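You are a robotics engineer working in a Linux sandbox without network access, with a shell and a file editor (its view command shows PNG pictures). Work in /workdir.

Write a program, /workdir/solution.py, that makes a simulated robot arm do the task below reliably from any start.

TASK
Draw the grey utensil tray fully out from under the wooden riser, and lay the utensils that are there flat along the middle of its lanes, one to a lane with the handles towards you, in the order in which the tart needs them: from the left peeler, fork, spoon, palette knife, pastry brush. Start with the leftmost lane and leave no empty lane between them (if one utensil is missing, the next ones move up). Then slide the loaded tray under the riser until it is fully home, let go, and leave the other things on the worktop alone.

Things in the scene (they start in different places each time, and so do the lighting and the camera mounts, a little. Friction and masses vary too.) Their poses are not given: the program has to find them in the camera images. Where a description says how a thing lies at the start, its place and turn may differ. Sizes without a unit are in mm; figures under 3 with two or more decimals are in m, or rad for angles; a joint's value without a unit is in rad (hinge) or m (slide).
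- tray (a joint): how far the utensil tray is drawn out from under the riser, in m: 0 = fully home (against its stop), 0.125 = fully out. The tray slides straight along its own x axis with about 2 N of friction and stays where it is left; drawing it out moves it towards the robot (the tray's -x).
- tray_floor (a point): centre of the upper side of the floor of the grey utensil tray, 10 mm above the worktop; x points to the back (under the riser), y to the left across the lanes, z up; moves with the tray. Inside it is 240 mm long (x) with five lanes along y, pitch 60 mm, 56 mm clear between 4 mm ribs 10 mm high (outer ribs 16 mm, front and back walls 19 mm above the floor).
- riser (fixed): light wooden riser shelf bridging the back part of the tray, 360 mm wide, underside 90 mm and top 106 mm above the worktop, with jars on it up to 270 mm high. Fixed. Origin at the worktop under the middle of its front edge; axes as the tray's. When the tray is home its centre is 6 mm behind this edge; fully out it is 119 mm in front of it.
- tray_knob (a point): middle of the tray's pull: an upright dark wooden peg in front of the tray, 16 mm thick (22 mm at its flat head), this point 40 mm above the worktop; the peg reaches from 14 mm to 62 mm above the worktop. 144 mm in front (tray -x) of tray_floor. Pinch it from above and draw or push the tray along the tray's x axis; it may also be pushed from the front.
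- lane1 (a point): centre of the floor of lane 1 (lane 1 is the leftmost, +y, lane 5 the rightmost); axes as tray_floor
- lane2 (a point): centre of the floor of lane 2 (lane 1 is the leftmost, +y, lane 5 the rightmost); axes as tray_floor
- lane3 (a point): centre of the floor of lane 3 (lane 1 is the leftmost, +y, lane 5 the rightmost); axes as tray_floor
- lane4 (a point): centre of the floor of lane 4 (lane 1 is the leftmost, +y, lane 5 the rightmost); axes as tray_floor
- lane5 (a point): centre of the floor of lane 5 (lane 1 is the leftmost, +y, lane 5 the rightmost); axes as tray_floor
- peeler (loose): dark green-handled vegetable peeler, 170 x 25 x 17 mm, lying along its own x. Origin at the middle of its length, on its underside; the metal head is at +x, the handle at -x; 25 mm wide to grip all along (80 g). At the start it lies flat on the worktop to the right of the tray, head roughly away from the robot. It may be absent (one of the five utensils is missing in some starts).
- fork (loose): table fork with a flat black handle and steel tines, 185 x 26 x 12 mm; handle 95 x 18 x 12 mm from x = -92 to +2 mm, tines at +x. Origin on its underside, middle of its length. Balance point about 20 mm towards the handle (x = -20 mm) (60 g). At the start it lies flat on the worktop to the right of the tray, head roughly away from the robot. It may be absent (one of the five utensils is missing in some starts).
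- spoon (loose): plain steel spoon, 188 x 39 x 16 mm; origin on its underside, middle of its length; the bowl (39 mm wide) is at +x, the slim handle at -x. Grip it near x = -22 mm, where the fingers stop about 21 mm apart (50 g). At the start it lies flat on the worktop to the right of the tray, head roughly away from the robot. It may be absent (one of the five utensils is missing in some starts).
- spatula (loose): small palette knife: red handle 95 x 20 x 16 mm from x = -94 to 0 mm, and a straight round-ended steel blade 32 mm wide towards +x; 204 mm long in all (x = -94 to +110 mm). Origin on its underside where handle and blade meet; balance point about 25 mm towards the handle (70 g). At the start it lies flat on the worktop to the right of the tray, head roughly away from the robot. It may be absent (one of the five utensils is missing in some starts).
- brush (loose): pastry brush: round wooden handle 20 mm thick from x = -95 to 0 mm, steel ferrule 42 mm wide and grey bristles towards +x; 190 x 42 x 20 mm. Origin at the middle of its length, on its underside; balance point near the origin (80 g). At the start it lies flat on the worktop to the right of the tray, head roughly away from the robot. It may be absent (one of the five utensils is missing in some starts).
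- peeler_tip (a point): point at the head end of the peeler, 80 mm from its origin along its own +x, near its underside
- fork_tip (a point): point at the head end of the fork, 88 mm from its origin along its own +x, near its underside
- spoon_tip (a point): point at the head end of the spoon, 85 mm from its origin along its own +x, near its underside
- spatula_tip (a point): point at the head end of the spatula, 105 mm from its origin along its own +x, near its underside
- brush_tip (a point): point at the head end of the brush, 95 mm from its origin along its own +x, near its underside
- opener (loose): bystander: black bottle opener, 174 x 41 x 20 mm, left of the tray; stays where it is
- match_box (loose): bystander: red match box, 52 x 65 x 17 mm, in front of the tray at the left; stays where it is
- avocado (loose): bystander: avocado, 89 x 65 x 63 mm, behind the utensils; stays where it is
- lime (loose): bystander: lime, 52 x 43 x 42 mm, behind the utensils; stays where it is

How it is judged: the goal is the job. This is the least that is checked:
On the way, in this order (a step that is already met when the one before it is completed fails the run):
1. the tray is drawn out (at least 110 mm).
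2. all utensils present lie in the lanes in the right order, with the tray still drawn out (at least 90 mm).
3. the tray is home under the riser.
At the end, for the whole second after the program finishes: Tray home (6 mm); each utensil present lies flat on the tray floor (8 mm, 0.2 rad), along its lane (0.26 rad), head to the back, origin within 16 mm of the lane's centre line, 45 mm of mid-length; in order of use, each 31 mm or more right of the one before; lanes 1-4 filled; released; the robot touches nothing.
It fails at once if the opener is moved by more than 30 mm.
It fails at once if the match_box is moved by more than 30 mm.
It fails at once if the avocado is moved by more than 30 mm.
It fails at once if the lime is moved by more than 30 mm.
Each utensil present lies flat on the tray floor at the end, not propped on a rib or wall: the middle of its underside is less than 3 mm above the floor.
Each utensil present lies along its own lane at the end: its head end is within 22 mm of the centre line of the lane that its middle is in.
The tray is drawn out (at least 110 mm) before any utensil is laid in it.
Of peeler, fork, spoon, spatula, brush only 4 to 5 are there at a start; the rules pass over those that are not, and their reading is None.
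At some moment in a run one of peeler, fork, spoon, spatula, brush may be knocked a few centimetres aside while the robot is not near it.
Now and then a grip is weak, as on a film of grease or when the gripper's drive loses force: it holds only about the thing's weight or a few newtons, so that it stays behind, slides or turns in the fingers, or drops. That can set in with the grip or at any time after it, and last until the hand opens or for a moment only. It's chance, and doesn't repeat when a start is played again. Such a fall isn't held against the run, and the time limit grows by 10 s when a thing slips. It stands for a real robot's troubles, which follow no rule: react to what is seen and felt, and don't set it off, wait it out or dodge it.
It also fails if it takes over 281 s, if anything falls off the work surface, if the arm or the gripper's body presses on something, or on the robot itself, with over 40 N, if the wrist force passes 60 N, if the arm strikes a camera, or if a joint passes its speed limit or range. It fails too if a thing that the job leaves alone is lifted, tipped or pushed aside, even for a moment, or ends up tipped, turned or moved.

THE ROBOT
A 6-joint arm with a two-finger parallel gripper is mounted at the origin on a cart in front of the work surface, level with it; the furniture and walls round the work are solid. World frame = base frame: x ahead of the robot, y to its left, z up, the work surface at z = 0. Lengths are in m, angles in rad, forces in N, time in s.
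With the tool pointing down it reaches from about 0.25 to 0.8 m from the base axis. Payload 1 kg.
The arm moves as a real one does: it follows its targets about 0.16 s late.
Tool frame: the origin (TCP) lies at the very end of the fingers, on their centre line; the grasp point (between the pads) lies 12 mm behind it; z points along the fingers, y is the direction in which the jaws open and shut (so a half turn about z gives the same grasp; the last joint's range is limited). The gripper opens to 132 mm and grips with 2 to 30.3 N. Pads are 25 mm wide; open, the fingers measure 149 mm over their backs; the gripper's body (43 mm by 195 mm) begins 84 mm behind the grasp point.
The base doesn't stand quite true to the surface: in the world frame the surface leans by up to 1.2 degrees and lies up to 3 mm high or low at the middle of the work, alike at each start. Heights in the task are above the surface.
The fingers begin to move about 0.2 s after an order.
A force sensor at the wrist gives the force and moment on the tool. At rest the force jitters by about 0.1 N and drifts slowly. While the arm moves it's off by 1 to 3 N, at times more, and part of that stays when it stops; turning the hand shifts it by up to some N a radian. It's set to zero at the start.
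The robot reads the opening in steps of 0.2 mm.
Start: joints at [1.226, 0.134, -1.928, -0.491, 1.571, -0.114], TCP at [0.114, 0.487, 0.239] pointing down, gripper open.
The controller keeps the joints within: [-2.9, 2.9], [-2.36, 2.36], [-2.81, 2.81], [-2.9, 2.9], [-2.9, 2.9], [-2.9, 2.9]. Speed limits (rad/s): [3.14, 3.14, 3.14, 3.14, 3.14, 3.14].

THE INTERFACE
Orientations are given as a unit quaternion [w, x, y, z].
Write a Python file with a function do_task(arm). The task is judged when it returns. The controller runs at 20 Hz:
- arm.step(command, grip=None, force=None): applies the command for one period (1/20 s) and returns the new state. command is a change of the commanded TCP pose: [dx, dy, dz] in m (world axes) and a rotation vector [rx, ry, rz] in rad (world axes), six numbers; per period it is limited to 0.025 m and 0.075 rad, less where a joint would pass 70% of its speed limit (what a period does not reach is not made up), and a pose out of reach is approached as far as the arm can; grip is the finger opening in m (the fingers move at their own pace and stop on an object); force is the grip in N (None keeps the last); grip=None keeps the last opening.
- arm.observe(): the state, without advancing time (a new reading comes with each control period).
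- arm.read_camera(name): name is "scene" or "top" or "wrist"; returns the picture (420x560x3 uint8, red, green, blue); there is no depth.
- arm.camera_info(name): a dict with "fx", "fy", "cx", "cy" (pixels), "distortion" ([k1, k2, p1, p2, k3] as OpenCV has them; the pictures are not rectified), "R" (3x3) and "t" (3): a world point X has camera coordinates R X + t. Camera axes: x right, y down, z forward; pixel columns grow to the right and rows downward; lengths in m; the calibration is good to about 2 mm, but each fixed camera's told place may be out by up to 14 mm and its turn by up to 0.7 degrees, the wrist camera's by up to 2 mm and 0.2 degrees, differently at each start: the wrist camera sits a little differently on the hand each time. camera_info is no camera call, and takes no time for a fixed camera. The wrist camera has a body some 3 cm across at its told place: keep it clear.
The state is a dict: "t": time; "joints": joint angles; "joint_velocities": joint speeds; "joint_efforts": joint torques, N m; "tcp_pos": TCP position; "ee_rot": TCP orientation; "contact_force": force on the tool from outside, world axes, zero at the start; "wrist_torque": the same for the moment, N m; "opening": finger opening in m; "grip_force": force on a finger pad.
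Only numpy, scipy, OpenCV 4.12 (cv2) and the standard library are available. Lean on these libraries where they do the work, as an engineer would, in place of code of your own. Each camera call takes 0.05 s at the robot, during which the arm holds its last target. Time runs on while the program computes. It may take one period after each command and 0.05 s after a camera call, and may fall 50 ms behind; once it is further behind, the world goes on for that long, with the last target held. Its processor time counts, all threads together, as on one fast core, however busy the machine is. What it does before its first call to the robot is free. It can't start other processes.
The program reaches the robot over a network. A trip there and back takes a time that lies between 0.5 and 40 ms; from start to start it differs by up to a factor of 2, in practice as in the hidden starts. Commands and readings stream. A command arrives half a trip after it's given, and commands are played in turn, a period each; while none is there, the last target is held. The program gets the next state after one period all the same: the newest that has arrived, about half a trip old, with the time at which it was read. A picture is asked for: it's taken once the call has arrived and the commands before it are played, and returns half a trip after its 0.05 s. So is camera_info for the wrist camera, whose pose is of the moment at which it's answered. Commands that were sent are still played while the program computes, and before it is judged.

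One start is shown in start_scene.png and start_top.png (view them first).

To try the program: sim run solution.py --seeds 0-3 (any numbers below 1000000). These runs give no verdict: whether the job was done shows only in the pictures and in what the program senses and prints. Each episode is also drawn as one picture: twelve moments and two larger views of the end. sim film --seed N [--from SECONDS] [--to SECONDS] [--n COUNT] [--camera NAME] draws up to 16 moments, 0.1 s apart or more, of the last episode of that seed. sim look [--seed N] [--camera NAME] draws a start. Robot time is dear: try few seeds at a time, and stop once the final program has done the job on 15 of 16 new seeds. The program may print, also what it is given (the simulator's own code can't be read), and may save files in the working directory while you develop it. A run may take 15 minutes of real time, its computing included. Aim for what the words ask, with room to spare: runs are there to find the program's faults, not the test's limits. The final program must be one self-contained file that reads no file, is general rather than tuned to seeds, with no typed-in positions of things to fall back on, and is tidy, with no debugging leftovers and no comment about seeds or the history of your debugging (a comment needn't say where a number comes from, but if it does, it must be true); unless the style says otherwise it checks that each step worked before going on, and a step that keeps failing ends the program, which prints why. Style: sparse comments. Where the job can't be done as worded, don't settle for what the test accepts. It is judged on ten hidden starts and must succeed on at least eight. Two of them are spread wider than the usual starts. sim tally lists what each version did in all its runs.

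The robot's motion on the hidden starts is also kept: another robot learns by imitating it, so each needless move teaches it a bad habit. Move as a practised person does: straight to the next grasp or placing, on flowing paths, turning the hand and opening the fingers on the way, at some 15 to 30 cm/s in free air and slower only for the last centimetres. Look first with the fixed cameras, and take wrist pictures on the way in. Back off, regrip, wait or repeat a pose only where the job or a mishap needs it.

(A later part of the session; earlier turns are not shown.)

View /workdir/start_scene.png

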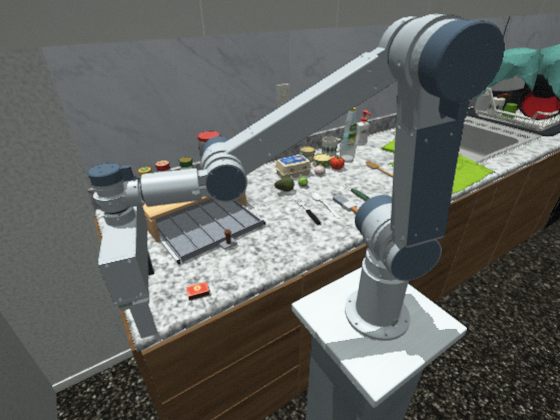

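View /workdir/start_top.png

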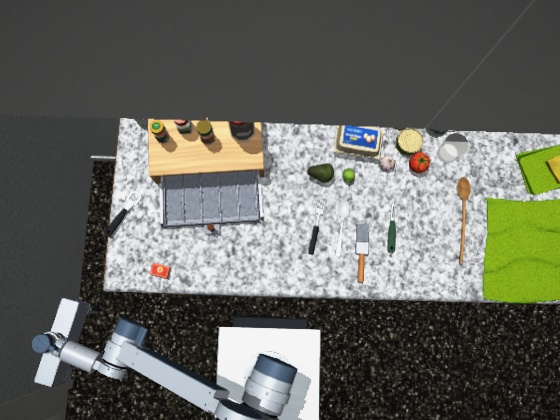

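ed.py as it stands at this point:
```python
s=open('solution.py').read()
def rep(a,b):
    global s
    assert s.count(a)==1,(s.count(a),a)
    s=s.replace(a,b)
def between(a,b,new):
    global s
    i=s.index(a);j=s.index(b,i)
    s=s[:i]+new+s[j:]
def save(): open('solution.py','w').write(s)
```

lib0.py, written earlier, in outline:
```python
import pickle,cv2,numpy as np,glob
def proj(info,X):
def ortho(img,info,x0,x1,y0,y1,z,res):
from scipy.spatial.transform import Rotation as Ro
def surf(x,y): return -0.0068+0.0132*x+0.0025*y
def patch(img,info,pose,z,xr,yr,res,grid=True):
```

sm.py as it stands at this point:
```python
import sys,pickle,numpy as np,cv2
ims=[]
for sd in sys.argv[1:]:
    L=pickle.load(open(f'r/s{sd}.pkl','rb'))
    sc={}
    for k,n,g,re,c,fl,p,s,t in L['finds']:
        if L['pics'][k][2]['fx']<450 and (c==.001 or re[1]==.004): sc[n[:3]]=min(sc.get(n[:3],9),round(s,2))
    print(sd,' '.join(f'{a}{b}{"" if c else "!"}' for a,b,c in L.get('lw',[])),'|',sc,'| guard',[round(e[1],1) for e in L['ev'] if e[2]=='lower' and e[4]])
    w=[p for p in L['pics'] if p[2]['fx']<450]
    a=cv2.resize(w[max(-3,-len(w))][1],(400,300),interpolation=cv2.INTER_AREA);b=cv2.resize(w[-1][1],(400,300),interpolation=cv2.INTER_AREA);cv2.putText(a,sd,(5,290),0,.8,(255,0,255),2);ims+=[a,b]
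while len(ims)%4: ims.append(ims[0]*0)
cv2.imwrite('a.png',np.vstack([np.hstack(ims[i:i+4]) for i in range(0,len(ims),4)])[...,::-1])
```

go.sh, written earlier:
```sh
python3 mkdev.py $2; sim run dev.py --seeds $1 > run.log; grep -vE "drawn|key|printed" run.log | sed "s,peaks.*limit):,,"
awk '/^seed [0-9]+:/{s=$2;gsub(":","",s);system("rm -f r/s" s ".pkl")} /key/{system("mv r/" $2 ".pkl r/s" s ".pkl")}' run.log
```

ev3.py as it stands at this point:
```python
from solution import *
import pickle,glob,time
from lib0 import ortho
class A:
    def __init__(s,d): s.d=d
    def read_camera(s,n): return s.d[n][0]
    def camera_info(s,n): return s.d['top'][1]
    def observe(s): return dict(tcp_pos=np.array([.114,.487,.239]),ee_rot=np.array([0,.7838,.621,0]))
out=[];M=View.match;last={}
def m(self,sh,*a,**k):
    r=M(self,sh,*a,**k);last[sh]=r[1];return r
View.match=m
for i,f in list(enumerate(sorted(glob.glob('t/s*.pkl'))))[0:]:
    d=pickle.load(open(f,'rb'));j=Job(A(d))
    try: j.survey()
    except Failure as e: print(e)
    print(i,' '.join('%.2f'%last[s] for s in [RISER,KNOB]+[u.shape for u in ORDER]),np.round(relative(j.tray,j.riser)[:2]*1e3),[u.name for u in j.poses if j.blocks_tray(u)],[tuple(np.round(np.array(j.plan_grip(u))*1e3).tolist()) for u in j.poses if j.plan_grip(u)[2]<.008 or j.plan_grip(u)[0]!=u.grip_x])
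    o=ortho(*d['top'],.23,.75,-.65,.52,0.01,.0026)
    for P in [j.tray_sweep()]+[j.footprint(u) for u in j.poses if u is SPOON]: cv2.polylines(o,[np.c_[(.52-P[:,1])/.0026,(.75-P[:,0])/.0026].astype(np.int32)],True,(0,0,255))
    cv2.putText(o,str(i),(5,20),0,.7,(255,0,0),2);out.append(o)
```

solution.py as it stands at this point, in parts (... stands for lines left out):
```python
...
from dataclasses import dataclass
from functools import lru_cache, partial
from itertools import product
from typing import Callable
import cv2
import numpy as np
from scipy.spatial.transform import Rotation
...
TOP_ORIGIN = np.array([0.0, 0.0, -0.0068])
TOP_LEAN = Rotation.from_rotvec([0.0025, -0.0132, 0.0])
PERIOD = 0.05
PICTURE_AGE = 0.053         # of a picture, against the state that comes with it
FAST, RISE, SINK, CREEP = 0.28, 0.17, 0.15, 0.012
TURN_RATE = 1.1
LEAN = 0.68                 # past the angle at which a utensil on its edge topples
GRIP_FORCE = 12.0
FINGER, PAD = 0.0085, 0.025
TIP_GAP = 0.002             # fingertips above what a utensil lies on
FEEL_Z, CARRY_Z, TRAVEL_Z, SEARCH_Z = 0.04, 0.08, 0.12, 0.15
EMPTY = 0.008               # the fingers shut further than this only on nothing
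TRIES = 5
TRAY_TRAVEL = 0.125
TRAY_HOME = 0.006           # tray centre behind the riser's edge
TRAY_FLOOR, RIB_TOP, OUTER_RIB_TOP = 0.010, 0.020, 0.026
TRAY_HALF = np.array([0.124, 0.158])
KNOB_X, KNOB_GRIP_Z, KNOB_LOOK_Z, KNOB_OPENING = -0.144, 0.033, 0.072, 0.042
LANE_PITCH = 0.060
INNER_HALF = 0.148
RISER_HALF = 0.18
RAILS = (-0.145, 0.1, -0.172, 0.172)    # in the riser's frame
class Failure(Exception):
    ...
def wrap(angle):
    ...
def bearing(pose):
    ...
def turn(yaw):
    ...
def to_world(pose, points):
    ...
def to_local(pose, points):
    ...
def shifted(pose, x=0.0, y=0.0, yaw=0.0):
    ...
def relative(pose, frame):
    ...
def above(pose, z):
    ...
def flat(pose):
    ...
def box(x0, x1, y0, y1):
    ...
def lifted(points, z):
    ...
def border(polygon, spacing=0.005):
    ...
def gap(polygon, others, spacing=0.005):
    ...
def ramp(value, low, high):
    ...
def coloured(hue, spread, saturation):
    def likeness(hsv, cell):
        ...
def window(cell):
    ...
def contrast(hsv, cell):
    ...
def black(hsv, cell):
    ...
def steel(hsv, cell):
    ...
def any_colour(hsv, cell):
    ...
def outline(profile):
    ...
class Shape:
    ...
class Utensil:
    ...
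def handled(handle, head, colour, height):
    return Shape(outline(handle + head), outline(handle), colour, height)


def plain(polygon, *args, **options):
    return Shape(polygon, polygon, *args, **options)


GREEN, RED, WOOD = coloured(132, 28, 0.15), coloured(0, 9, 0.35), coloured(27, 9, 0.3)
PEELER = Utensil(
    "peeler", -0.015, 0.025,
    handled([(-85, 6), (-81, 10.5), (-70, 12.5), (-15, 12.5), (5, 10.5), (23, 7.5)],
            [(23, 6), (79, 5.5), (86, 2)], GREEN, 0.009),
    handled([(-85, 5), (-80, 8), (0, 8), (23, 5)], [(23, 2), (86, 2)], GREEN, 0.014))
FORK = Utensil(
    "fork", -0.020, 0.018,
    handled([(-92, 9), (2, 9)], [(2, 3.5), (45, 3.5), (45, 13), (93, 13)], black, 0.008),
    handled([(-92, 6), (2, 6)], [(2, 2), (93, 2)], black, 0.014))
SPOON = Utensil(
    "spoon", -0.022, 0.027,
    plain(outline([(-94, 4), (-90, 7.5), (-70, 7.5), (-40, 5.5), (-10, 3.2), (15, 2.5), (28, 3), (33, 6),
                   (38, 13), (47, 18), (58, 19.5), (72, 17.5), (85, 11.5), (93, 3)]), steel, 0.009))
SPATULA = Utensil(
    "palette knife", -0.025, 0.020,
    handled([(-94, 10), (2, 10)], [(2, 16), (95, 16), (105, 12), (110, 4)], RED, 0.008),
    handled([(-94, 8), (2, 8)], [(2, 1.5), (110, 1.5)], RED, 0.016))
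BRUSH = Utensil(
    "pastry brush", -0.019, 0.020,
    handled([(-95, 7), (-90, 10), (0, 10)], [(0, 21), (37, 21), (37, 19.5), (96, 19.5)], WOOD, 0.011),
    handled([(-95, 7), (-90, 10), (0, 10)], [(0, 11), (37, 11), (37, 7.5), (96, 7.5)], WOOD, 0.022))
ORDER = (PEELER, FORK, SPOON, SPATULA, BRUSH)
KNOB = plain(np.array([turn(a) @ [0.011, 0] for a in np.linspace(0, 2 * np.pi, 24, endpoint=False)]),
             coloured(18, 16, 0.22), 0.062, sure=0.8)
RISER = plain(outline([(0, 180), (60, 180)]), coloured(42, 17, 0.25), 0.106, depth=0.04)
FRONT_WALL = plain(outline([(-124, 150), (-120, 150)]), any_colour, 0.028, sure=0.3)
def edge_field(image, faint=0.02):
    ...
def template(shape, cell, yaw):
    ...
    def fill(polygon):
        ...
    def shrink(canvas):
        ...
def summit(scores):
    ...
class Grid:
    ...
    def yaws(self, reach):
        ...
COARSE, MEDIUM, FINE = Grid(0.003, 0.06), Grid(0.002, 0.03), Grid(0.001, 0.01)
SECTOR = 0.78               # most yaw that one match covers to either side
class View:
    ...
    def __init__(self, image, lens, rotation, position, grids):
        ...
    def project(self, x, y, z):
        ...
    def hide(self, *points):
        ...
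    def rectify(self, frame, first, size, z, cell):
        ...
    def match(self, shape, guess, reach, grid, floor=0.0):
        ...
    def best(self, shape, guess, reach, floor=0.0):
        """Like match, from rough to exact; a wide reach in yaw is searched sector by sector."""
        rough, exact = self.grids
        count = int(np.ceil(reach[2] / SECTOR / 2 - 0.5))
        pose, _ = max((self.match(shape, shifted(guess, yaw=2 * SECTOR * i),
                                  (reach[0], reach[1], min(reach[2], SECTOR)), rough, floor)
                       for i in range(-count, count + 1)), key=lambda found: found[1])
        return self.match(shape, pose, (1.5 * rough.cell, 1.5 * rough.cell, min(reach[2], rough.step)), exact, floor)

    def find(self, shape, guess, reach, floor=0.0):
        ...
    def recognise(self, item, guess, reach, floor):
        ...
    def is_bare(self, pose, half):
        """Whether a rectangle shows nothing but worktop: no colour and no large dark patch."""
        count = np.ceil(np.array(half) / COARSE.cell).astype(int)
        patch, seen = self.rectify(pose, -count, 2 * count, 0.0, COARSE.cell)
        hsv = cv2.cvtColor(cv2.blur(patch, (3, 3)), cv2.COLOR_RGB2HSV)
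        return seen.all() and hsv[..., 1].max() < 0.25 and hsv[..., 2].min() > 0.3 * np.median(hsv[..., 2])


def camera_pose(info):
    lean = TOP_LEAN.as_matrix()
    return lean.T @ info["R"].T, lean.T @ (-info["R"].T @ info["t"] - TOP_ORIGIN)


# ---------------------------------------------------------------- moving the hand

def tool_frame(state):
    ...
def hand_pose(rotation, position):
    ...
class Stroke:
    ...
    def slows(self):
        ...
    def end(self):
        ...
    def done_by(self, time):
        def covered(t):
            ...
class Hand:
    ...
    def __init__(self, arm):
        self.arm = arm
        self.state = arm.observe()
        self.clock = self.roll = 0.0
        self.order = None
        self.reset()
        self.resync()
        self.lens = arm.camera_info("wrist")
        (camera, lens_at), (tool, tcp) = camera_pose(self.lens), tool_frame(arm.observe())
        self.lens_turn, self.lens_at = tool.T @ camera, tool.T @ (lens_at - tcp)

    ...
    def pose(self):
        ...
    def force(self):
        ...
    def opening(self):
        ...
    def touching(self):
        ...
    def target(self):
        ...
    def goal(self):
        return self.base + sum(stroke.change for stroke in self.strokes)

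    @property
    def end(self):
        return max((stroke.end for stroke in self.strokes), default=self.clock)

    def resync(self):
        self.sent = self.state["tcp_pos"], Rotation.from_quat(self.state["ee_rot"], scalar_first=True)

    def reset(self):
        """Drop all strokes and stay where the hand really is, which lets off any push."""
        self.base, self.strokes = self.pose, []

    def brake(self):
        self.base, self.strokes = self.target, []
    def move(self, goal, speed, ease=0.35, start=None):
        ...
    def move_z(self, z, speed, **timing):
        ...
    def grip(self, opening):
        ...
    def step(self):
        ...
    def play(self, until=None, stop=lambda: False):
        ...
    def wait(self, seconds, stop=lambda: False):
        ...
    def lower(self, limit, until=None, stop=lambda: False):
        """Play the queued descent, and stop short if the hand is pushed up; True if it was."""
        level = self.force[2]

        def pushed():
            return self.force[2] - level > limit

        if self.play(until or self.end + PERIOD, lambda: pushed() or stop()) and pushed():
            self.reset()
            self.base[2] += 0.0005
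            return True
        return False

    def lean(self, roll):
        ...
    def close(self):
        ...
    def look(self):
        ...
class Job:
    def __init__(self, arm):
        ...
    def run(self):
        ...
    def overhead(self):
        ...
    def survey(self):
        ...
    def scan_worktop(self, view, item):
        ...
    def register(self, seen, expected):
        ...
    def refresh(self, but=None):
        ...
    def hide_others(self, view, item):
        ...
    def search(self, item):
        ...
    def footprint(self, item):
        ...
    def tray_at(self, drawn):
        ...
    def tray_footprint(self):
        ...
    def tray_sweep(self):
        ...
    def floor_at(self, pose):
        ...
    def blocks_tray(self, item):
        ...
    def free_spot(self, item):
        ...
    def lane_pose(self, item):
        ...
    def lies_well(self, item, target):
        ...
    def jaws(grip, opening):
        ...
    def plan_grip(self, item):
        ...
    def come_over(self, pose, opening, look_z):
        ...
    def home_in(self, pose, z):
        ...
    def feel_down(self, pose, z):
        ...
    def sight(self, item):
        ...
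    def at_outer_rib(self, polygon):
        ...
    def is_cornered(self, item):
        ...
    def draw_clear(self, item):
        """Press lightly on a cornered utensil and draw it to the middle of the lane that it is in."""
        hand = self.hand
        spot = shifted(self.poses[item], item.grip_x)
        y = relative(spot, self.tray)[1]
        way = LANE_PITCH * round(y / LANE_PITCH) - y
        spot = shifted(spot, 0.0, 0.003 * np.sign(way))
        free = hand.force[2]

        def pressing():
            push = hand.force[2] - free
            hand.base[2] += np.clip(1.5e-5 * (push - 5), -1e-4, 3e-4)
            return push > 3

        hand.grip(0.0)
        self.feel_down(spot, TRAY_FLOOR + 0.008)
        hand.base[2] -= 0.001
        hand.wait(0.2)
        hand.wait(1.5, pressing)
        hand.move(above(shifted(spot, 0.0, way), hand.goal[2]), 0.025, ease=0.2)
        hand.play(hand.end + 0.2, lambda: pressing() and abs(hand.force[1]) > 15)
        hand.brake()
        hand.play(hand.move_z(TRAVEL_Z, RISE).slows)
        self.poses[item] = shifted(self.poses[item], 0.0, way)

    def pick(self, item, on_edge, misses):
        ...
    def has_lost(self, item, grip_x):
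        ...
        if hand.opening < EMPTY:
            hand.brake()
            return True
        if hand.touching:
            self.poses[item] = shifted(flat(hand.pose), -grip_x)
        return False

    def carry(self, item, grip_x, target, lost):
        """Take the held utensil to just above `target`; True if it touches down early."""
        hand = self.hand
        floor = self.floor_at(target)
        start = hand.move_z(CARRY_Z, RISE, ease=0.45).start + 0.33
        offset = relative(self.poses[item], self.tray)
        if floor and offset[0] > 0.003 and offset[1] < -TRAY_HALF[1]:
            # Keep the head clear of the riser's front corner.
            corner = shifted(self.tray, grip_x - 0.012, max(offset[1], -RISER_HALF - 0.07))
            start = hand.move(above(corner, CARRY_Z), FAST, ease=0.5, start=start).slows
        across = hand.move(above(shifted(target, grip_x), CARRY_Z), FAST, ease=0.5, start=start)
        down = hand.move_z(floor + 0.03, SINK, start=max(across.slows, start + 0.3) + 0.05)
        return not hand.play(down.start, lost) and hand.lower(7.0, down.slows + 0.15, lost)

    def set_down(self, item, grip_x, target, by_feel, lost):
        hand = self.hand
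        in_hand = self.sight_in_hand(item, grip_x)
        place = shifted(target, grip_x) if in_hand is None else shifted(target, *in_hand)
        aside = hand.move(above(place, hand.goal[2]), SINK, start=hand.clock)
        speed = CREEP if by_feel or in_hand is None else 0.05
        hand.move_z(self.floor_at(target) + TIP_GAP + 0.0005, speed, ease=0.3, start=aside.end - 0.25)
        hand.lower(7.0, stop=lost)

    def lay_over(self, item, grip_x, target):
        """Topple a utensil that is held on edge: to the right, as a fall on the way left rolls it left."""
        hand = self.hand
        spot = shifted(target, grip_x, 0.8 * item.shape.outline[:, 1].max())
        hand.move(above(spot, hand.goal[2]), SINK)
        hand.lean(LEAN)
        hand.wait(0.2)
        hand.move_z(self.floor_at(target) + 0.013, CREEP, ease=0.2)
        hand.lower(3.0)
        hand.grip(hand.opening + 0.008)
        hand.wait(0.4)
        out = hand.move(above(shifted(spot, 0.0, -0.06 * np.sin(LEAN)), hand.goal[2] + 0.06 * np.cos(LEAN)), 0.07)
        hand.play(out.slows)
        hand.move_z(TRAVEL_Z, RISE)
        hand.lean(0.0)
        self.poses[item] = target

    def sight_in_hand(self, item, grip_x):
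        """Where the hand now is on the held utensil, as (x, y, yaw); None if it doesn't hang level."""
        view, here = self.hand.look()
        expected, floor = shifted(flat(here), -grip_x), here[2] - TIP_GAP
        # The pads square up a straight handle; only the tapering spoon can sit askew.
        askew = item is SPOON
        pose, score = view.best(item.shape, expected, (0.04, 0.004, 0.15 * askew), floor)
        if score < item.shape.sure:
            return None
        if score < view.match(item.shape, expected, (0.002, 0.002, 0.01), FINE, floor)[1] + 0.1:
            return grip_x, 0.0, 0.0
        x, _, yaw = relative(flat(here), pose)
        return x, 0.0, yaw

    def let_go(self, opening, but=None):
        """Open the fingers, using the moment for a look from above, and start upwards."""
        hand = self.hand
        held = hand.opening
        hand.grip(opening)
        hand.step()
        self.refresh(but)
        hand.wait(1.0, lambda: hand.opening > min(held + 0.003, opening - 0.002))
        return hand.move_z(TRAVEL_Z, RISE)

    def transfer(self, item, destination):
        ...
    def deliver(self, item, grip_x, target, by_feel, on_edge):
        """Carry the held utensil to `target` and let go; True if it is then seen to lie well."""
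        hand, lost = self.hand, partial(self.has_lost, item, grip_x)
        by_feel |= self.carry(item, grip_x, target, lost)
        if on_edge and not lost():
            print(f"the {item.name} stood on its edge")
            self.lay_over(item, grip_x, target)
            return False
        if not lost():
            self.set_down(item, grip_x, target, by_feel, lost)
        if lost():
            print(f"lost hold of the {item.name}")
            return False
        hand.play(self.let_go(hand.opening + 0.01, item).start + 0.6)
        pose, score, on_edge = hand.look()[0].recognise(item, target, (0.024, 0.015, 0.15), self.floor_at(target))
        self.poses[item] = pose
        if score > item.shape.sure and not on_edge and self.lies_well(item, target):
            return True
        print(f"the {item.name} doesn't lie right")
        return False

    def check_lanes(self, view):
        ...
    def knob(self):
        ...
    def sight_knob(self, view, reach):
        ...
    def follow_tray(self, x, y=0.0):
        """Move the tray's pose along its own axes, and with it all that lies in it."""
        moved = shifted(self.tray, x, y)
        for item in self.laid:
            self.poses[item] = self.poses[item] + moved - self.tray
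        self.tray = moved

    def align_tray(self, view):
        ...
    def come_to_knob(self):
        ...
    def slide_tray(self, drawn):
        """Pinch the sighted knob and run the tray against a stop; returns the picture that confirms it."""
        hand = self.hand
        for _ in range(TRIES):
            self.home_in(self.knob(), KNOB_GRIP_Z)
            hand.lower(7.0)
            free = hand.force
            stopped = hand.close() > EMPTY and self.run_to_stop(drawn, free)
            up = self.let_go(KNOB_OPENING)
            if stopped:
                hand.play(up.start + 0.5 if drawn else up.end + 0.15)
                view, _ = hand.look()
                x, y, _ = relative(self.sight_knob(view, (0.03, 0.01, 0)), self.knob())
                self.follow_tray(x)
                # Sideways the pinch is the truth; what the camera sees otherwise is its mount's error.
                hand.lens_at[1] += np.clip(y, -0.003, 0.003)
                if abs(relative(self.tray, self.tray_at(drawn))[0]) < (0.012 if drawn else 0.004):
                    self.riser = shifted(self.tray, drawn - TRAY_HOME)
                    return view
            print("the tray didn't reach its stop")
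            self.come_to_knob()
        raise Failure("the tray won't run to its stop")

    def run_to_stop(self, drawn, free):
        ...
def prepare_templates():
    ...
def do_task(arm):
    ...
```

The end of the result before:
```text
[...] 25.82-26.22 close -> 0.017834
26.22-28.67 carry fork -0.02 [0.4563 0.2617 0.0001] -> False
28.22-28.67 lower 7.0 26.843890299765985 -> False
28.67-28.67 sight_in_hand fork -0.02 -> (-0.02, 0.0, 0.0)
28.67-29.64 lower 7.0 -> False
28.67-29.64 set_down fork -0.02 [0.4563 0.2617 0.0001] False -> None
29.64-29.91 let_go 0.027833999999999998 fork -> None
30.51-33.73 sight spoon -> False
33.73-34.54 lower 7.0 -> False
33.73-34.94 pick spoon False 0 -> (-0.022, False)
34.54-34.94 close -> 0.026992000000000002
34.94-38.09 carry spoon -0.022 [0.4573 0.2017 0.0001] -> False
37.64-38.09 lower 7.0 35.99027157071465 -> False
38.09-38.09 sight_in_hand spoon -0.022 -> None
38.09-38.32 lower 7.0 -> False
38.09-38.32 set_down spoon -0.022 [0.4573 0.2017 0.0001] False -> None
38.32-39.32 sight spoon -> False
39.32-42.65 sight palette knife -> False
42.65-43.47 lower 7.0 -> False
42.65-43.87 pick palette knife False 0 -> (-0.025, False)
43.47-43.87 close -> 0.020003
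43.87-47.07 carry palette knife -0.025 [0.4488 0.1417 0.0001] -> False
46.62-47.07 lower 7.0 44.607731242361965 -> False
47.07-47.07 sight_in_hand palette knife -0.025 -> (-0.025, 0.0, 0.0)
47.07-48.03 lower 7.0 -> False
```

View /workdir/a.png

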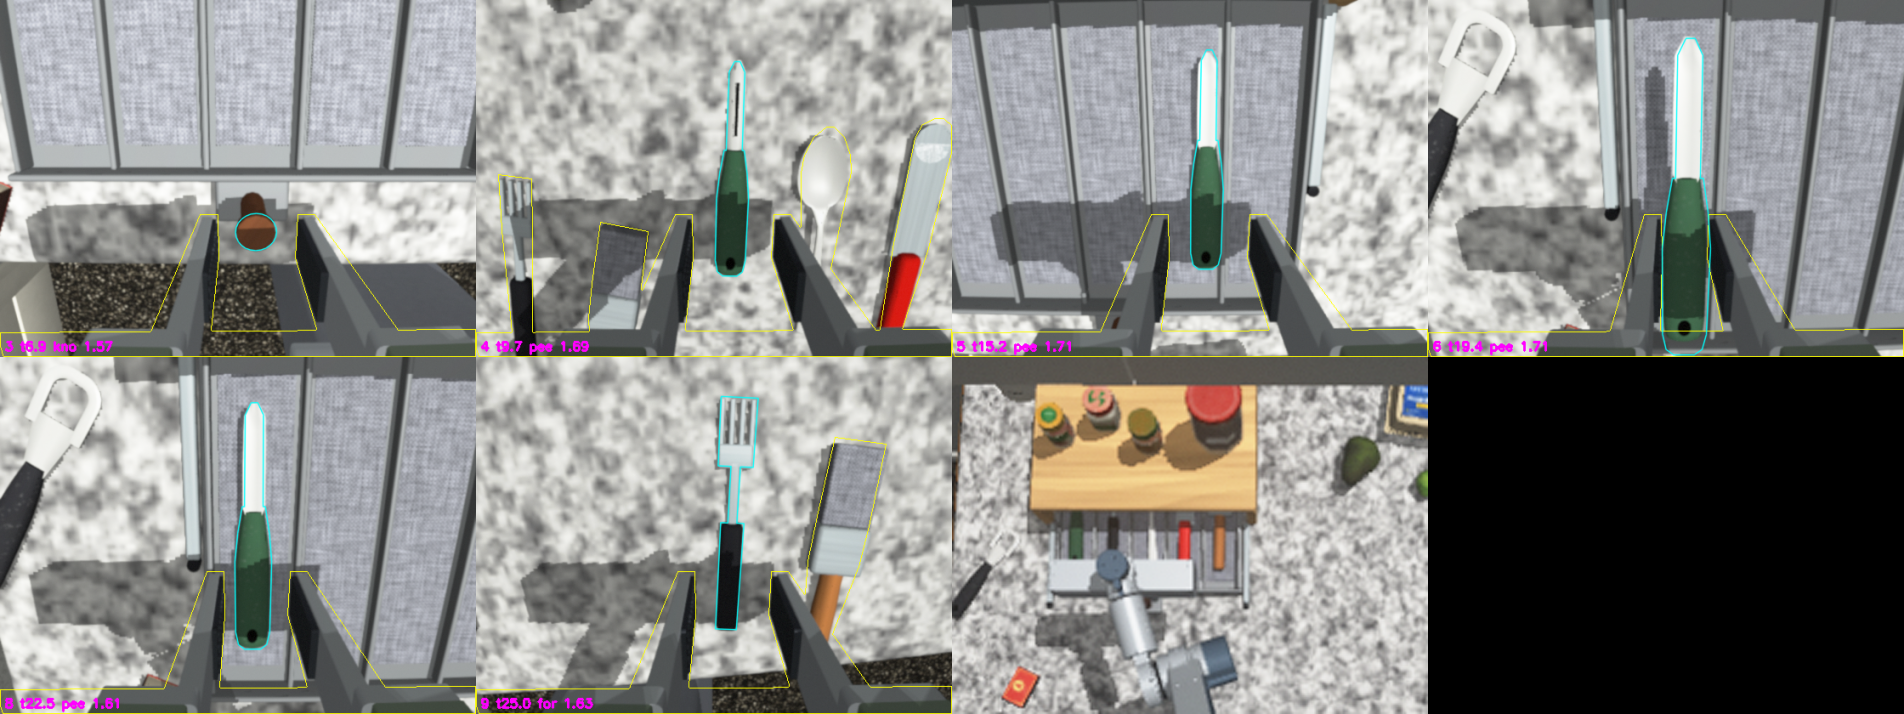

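```bash
cd /workdir && cp solution.py sol_v19.py && cat > e1.py <<'E'
from ed import *
rep('''        return seen.all() and hsv[..., 1].max() < 0.25 and hsv[..., 2].min() > 0.3 * np.median(hsv[..., 2])
''','''        return seen.all() and hsv[..., 1].max() < 0.25 and hsv[..., 2].min() > 0.3 * np.median(hsv[..., 2])

    def clutter(self, corner, size):
        """Points of the bulky coloured things that stand in a rectangle."""
        cell = COARSE.cell
        patch, seen = self.rectify(corner, (0, 0), np.ceil(np.array(size) / cell), 0.03, cell)
        tinted = (cv2.cvtColor(patch, cv2.COLOR_RGB2HSV)[..., 1] > 0.3) & seen
        bulky = cv2.morphologyEx(tinted.astype(np.uint8), cv2.MORPH_OPEN, np.ones((6, 6)), anchor=(-1, -1))
        return to_world(corner, np.argwhere(bulky.T) * cell)
'''.replace("np.ones((6, 6)), anchor=(-1, -1)","np.ones((7, 7))"))
rep('''    def carry(self, item, grip_x, target, lost):''','''    def way_round(self, item, target):
        """Poses to pass through so that the head, even if it droops, clears riser, avocado and lime."""
        nose, margin = item.shape.outline[:, 0].max(), 0.02
        a, b = (relative(shifted(pose, nose), self.tray) for pose in (self.poses[item], target))
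        things = self.first_view.clutter(np.array([0.5, -0.6, 0.0]), (0.3, 0.6 + self.tray[1] - RISER_HALF))
        x, y = to_local(self.tray, np.vstack([things, shifted(self.riser, 0.0, -RISER_HALF)[:2]])).T
        across = abs(b[1] - a[1]) + 1e-9
        share = (y - a[1]) * np.sign(b[1] - a[1]) / across
        hit = (share > 0) & (share < 1) & (x - margin < a[0] + share * (b[0] - a[0]))
        if not hit.any():
            return []
        limit, berth = x[hit].min() - margin, 2 * margin / across
        ends = (a, max(share[hit].min() - berth, 0)), (b, min(share[hit].max() + berth, 1))
        return [shifted(shifted(self.tray, limit, *(a + s * (b - a))[1:]), -nose)
                for end, s in ends if end[0] > limit + 0.005]

    def carry(self, item, grip_x, target, lost):''')
between('''        offset = relative(self.poses[item], self.tray)
''','''        across = hand.move(above(shifted(target, grip_x)''','''        for via in self.way_round(item, target):
            start = hand.move(above(shifted(via, grip_x), CARRY_Z), FAST, ease=0.5, start=start).slows
''')
rep('''        self.reset()
        self.resync()
''','''        self.sent = self.state["tcp_pos"], Rotation.from_quat(self.state["ee_rot"], scalar_first=True)
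        self.reset()
''')
rep('''    def resync(self):
        self.sent = self.state["tcp_pos"], Rotation.from_quat(self.state["ee_rot"], scalar_first=True)

''','')
rep('''        def pressing():
            push = hand.force[2] - free
            hand.base[2] += np.clip(1.5e-5 * (push - 5), -1e-4, 3e-4)
            return push > 3
''','''        def pressing():
            push = hand.force[2] - free
            hand.base[2] += np.clip(1.5e-5 * (push - 5), -1e-4, 3e-4)
            return push > 3

        def jammed():
            return pressing() and abs(hand.force[1]) > 15
''')
rep("lambda: pressing() and abs(hand.force[1]) > 15)","jammed)")
rep('''        return self.match(shape, pose, (1.5 * rough.cell, 1.5 * rough.cell, min(reach[2], rough.step)), exact, floor)
''','''        near = 1.5 * rough.cell
        return self.match(shape, pose, (near, near, min(reach[2], rough.step)), exact, floor)
''')
rep('''        out = hand.move(above(shifted(spot, 0.0, -0.06 * np.sin(LEAN)), hand.goal[2] + 0.06 * np.cos(LEAN)), 0.07)
        hand.play(out.slows)
''','''        out = above(shifted(spot, 0.0, -0.06 * np.sin(LEAN)), hand.goal[2] + 0.06 * np.cos(LEAN))
        hand.play(hand.move(out, 0.07).slows)
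''')
rep('''        pose, score, on_edge = hand.look()[0].recognise(item, target, (0.024, 0.015, 0.15), self.floor_at(target))
''','''        view, _ = hand.look()
        pose, score, on_edge = view.recognise(item, target, (0.024, 0.015, 0.15), self.floor_at(target))
''')
# all that lies in the tray follows it
rep('''        for item in self.laid:
            self.poses[item] = self.poses[item] + moved - self.tray
''','''        for item in filter(lambda u: self.floor_at(self.poses[u]), self.poses):
            self.poses[item] = self.poses[item] + moved - self.tray
''')
import ed
i=ed.s.index('    def sight_in_hand');j=ed.s.index('    def let_go');blk=ed.s[i:j]
ed.s=ed.s[:i]+ed.s[j:]
rep('    def set_down(',blk+'    def set_down(')
save()
E
python3 e1.py; awk 'length>110{print FILENAME": "FNR": "length}' solution.py
cat > ev4.py <<'E'
from solution import *
import pickle,glob,time
from lib0 import ortho
exec(open('ev3.py').read().split('out=[]')[0].split('import ortho')[1])
out=[];n=0
for i,f in list(enumerate(sorted(glob.glob('t/s*.pkl')))):
    d=pickle.load(open(f,'rb'));j=Job(A(d));j.survey();j.tray=j.tray_at(TRAY_TRAVEL)
    o=ortho(*d['top'],.3,.8,-.62,.4,0.03,.0026)
    px=lambda P:np.c_[(.4-P[:,1])/.0026,(.8-P[:,0])/.0026].astype(np.int32)
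    t=time.process_time();c=j.first_view.clutter(np.array([0.5, -0.6, 0.0]), (0.3, 0.6 + j.tray[1] - RISER_HALF));t=time.process_time()-t
    for p in px(c)[::3]:
        if 0<=p[1]<o.shape[0]: o[p[1],p[0]]=(255,0,255)
    k=0
    for u in j.poses:
        w=j.way_round(u,j.lane_pose(u));nose=u.shape.outline[:,0].max()
        P=np.array([shifted(p,nose)[:2] for p in [j.poses[u],*w,j.lane_pose(u)]])
        cv2.polylines(o,[px(P)],False,(0,0,255) if w else (255,160,0));k+=bool(w)
    n+=k
    cv2.putText(o,str(i),(5,20),0,.7,(255,0,0),2);out.append((k,i,o,t))
print(n,[(i,k) for k,i,_,_ in out if k],max(o[3] for o in out))
out.sort(key=lambda o:-o[0]);ims=[o[2] for o in out[:32]]
cv2.imwrite('b.png',np.vstack([np.hstack(ims[i:i+4]) for i in range(0,32,4)])[...,::-1])
E
python3 ev4.py
```

View /workdir/b.png

```text
solution.py: 403: 114
78 [(0, 2), (2, 2), (3, 3), (4, 3), (6, 1), (7, 1), (8, 1), (11, 3), (12, 3), (15, 1), (16, 1), (17, 1), (18, 3), (19, 2), (20, 1), (22, 1), (23, 1), (24, 3), (25, 3), (27, 1), (28, 3), (40, 1), (42, 1), (44, 1), (46, 3), (47, 1), (48, 2), (49, 3), (50, 1), (52, 5), (56, 1), (57, 2), (58, 1), (60, 1), (62, 2), (63, 1), (64, 2), (65, 3), (69, 1), (72, 1), (73, 1), (74, 1), (75, 2), (77, 1)] 0.0017201319999999853
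```

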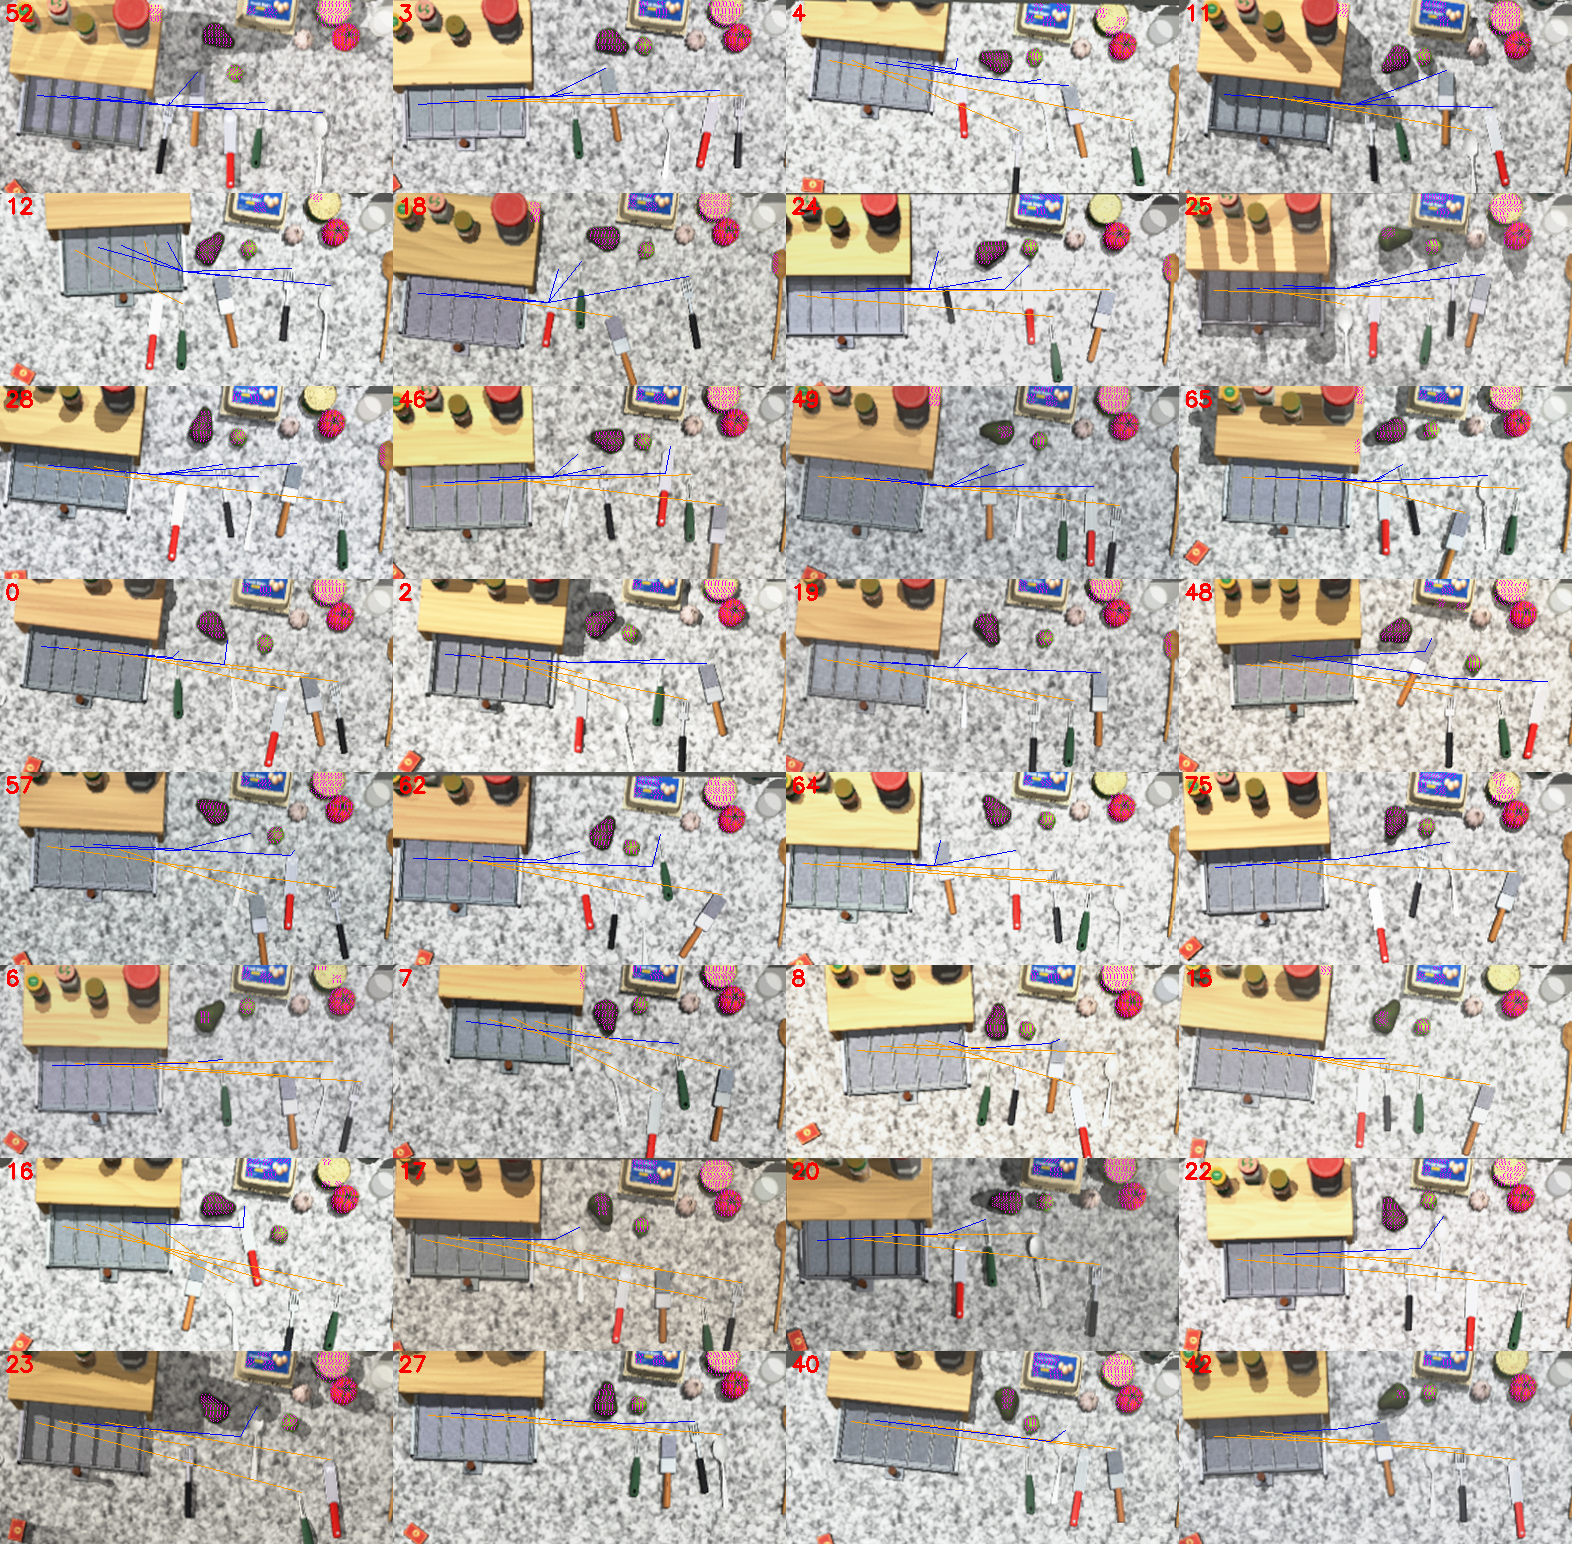

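```bash
cd /workdir && cat > e1.py <<'E'
from ed import *
between('    def clutter(self','\n\ndef camera_pose','''    def fruit(self, corner, size):
        """Points of the bulky green things that stand in a rectangle."""
        cell = COARSE.cell
        patch, seen = self.rectify(corner, (0, 0), np.ceil(np.array(size) / cell), 0.03, cell)
        green = (FRUIT(cv2.cvtColor(cv2.blur(patch, (3, 3)), cv2.COLOR_RGB2HSV), cell) > 0.5) & seen
        bulky = cv2.morphologyEx(green.astype(np.uint8), cv2.MORPH_OPEN, np.ones((7, 7)))
        return to_world(corner, np.argwhere(bulky.T) * cell)
''')
rep('''GREEN, RED, WOOD = coloured(132, 28, 0.15), coloured(0, 9, 0.35), coloured(27, 9, 0.3)
''','''GREEN, RED, WOOD = coloured(132, 28, 0.15), coloured(0, 9, 0.35), coloured(27, 9, 0.3)
FRUIT = coloured(90, 35, 0.18)
''')
rep('''        things = self.first_view.clutter(np.array([0.5, -0.6, 0.0]), (0.3, 0.6 + self.tray[1] - RISER_HALF))
        x, y = to_local(self.tray, np.vstack([things, ''','''        fruit = self.first_view.fruit(np.array([0.5, -0.6, 0.0]), (0.3, 0.6 + self.tray[1] - RISER_HALF))
        x, y = to_local(self.tray, np.vstack([fruit, ''')
rep('''        self.sent = self.state["tcp_pos"], Rotation.from_quat(self.state["ee_rot"], scalar_first=True)
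        self.reset()''','''        self.sent = self.state["tcp_pos"], Rotation.from_quat(self.state["ee_rot"], scalar_first=True)
        self.reset()''')
save()
E
python3 e1.py; sed -n 400,408p solution.py; awk 'length>110{print FILENAME": "FNR": "$0}' solution.py
sed -i 's/first_view.clutter/first_view.fruit/' ev4.py
cat >> ev4.py <<'E'
ims=[cv2.resize(o[2][:120,150:330],None,fx=1,fy=1) for o in sorted(out,key=lambda o:o[1])];ims+=[ims[0]*0]*2
cv2.imwrite('b.png',np.vstack([np.hstack(ims[i:i+8]) for i in range(0,80,8)])[...,::-1])
E
python3 ev4.py
```

View /workdir/b.png

```text

    def done_by(self, time):
        def covered(t):
            early = min(max(t, 0), self.ease)
            return early / 2 - self.ease / (2 * np.pi) * np.sin(np.pi * early / self.ease) + max(t - self.ease, 0)
        t = time - self.start
        return self.change * (covered(t) - covered(t - self.run)) / self.run


solution.py: 404:             return early / 2 - self.ease / (2 * np.pi) * np.sin(np.pi * early / self.ease) + max(t - self.ease, 0)
84 [(0, 2), (2, 2), (3, 3), (4, 3), (6, 1), (7, 2), (8, 1), (11, 3), (12, 3), (15, 1), (16, 1), (17, 1), (18, 3), (19, 2), (20, 1), (22, 1), (23, 1), (24, 3), (25, 3), (27, 1), (28, 3), (37, 1), (40, 3), (42, 1), (44, 1), (46, 3), (47, 1), (48, 2), (49, 3), (50, 1), (52, 5), (56, 1), (57, 2), (58, 1), (60, 1), (62, 2), (63, 1), (64, 2), (65, 3), (69, 1), (71, 2), (72, 1), (73, 1), (74, 1), (75, 2), (77, 1)] 0.0011302119999996307
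```

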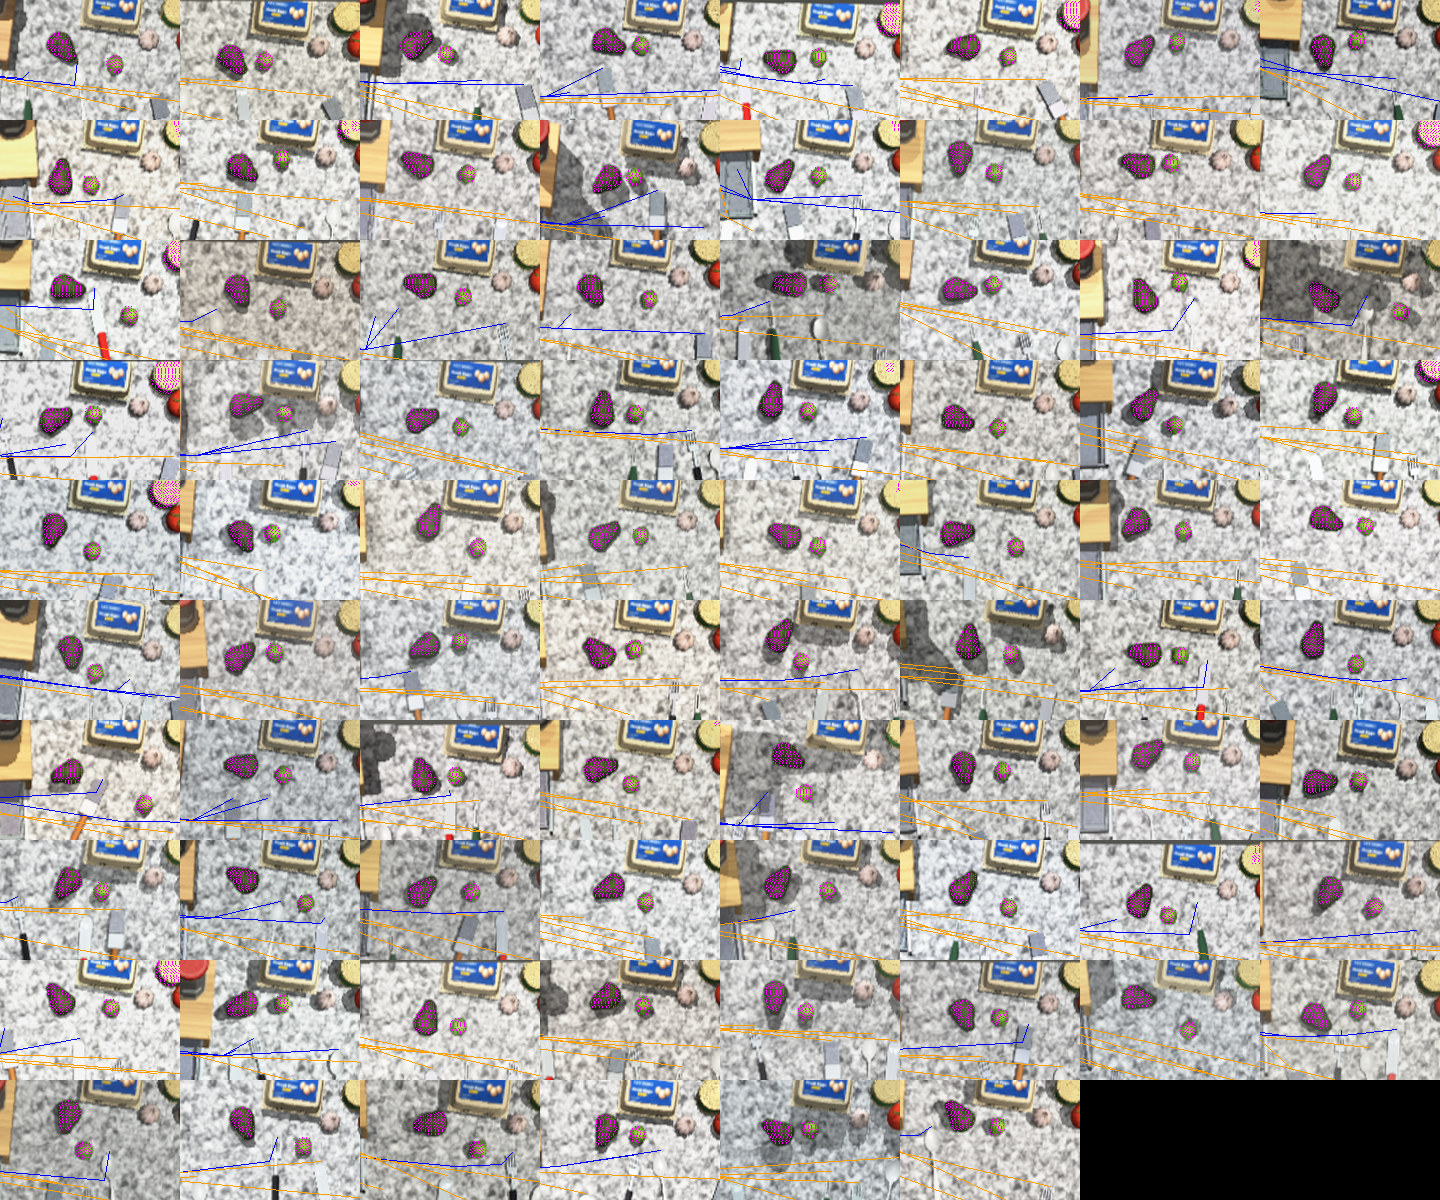

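```bash
cd /workdir && cat > e1.py <<'E'
from ed import *
rep('''            return early / 2 - self.ease / (2 * np.pi) * np.sin(np.pi * early / self.ease) + max(t - self.ease, 0)
''','''            return (early - self.ease / np.pi * np.sin(np.pi * early / self.ease)) / 2 + max(t - self.ease, 0)
''')
save()
E
python3 e1.py; awk 'length>110{print FILENAME": "FNR": "$0}' solution.py; bash go.sh 12,24; python3 sm.py 12 24; sim tally | tail -3; cat pl.py
```

```text
seed 12: ran (64.33 s, 1.18 s of it while the program computed)
   {'wrist_N': 25.06, 'joint_speed': 0.3}
seed 24: ran (63.97 s, 1.18 s of it while the program computed)
   {'wrist_N': 22.56, 'joint_speed': 0.27}
    the fork has left its lane
2 run
12 pee[0, 0, 1] pal[-2, 0, 8] pee[-1, 0, -3] for[0, 0, -1] spo[1, 0, 0] pal[-1, 0, -4] pas[-1, 0, -2] | {'pee': 1.52, 'pal': 1.61, 'kno': 1.51, 'wal': 0.87, 'for': 1.53, 'spo': 1.45, 'pas': 1.57} | guard []
24 pee[-2, 0, -1] for[0, 0, -10] spo[0, 0, 3] pal[-1, 0, 1] pas[-1, 0, -4] for[3, -14, 23]! for[2, 0, 2] | {'kno': 1.44, 'wal': 0.88, 'pee': 1.67, 'for': 0.47, 'spo': 1.24, 'pal': 1.59, 'pas': 1.47, 'Epa': 1.1} | guard [56.5]
version 19, dev.py: 4 runs, on seeds 61-62,64-65; peak wrist force 26 N, highest fall 50 mm, largest shift of a thing to be left alone 0 mm
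version 20, dev.py: 2 runs, on seeds 12,24; peak wrist force 25 N, highest fall 0 mm, largest shift of a thing to be left alone 0 mm
The program as it stands hasn't run.
import sys,pickle,numpy as np,cv2
L=pickle.load(open(f'r/s{sys.argv[1]}.pkl','rb'));S=L['steps']
t=np.array([s[2]['t'] for s in S]);P=np.array([s[1] for s in S]);T=np.array([s[0] for s in S]);v=np.linalg.norm(np.diff(P[:,:3],axis=0),axis=1)/np.diff(t);vc=np.linalg.norm(np.diff(T[:,:3],axis=0),axis=1)/.05
im=np.full((900,1800,3),255,np.uint8)
def pl(x,y,c): cv2.polylines(im,[np.c_[x,y].astype(np.int32)],False,c,1,cv2.LINE_AA)
for r in (0,1):
    m=(t[1:]>r*26)&(t[1:]<r*26+26);x=(t[1:][m]-r*26)*69;b=290+300*r
    pl(x,b-v[m]*800,(255,0,0));pl(x,b-vc[m]*800,(200,200,200));pl(x,b-P[1:,2][m]*1500,(0,0,255));pl([0,1800],[b,b],(0,0,0))
pl(900-P[:,1]*1600,890-P[:,2]*1600,(0,120,0))
cv2.imwrite('b.png',im)
```

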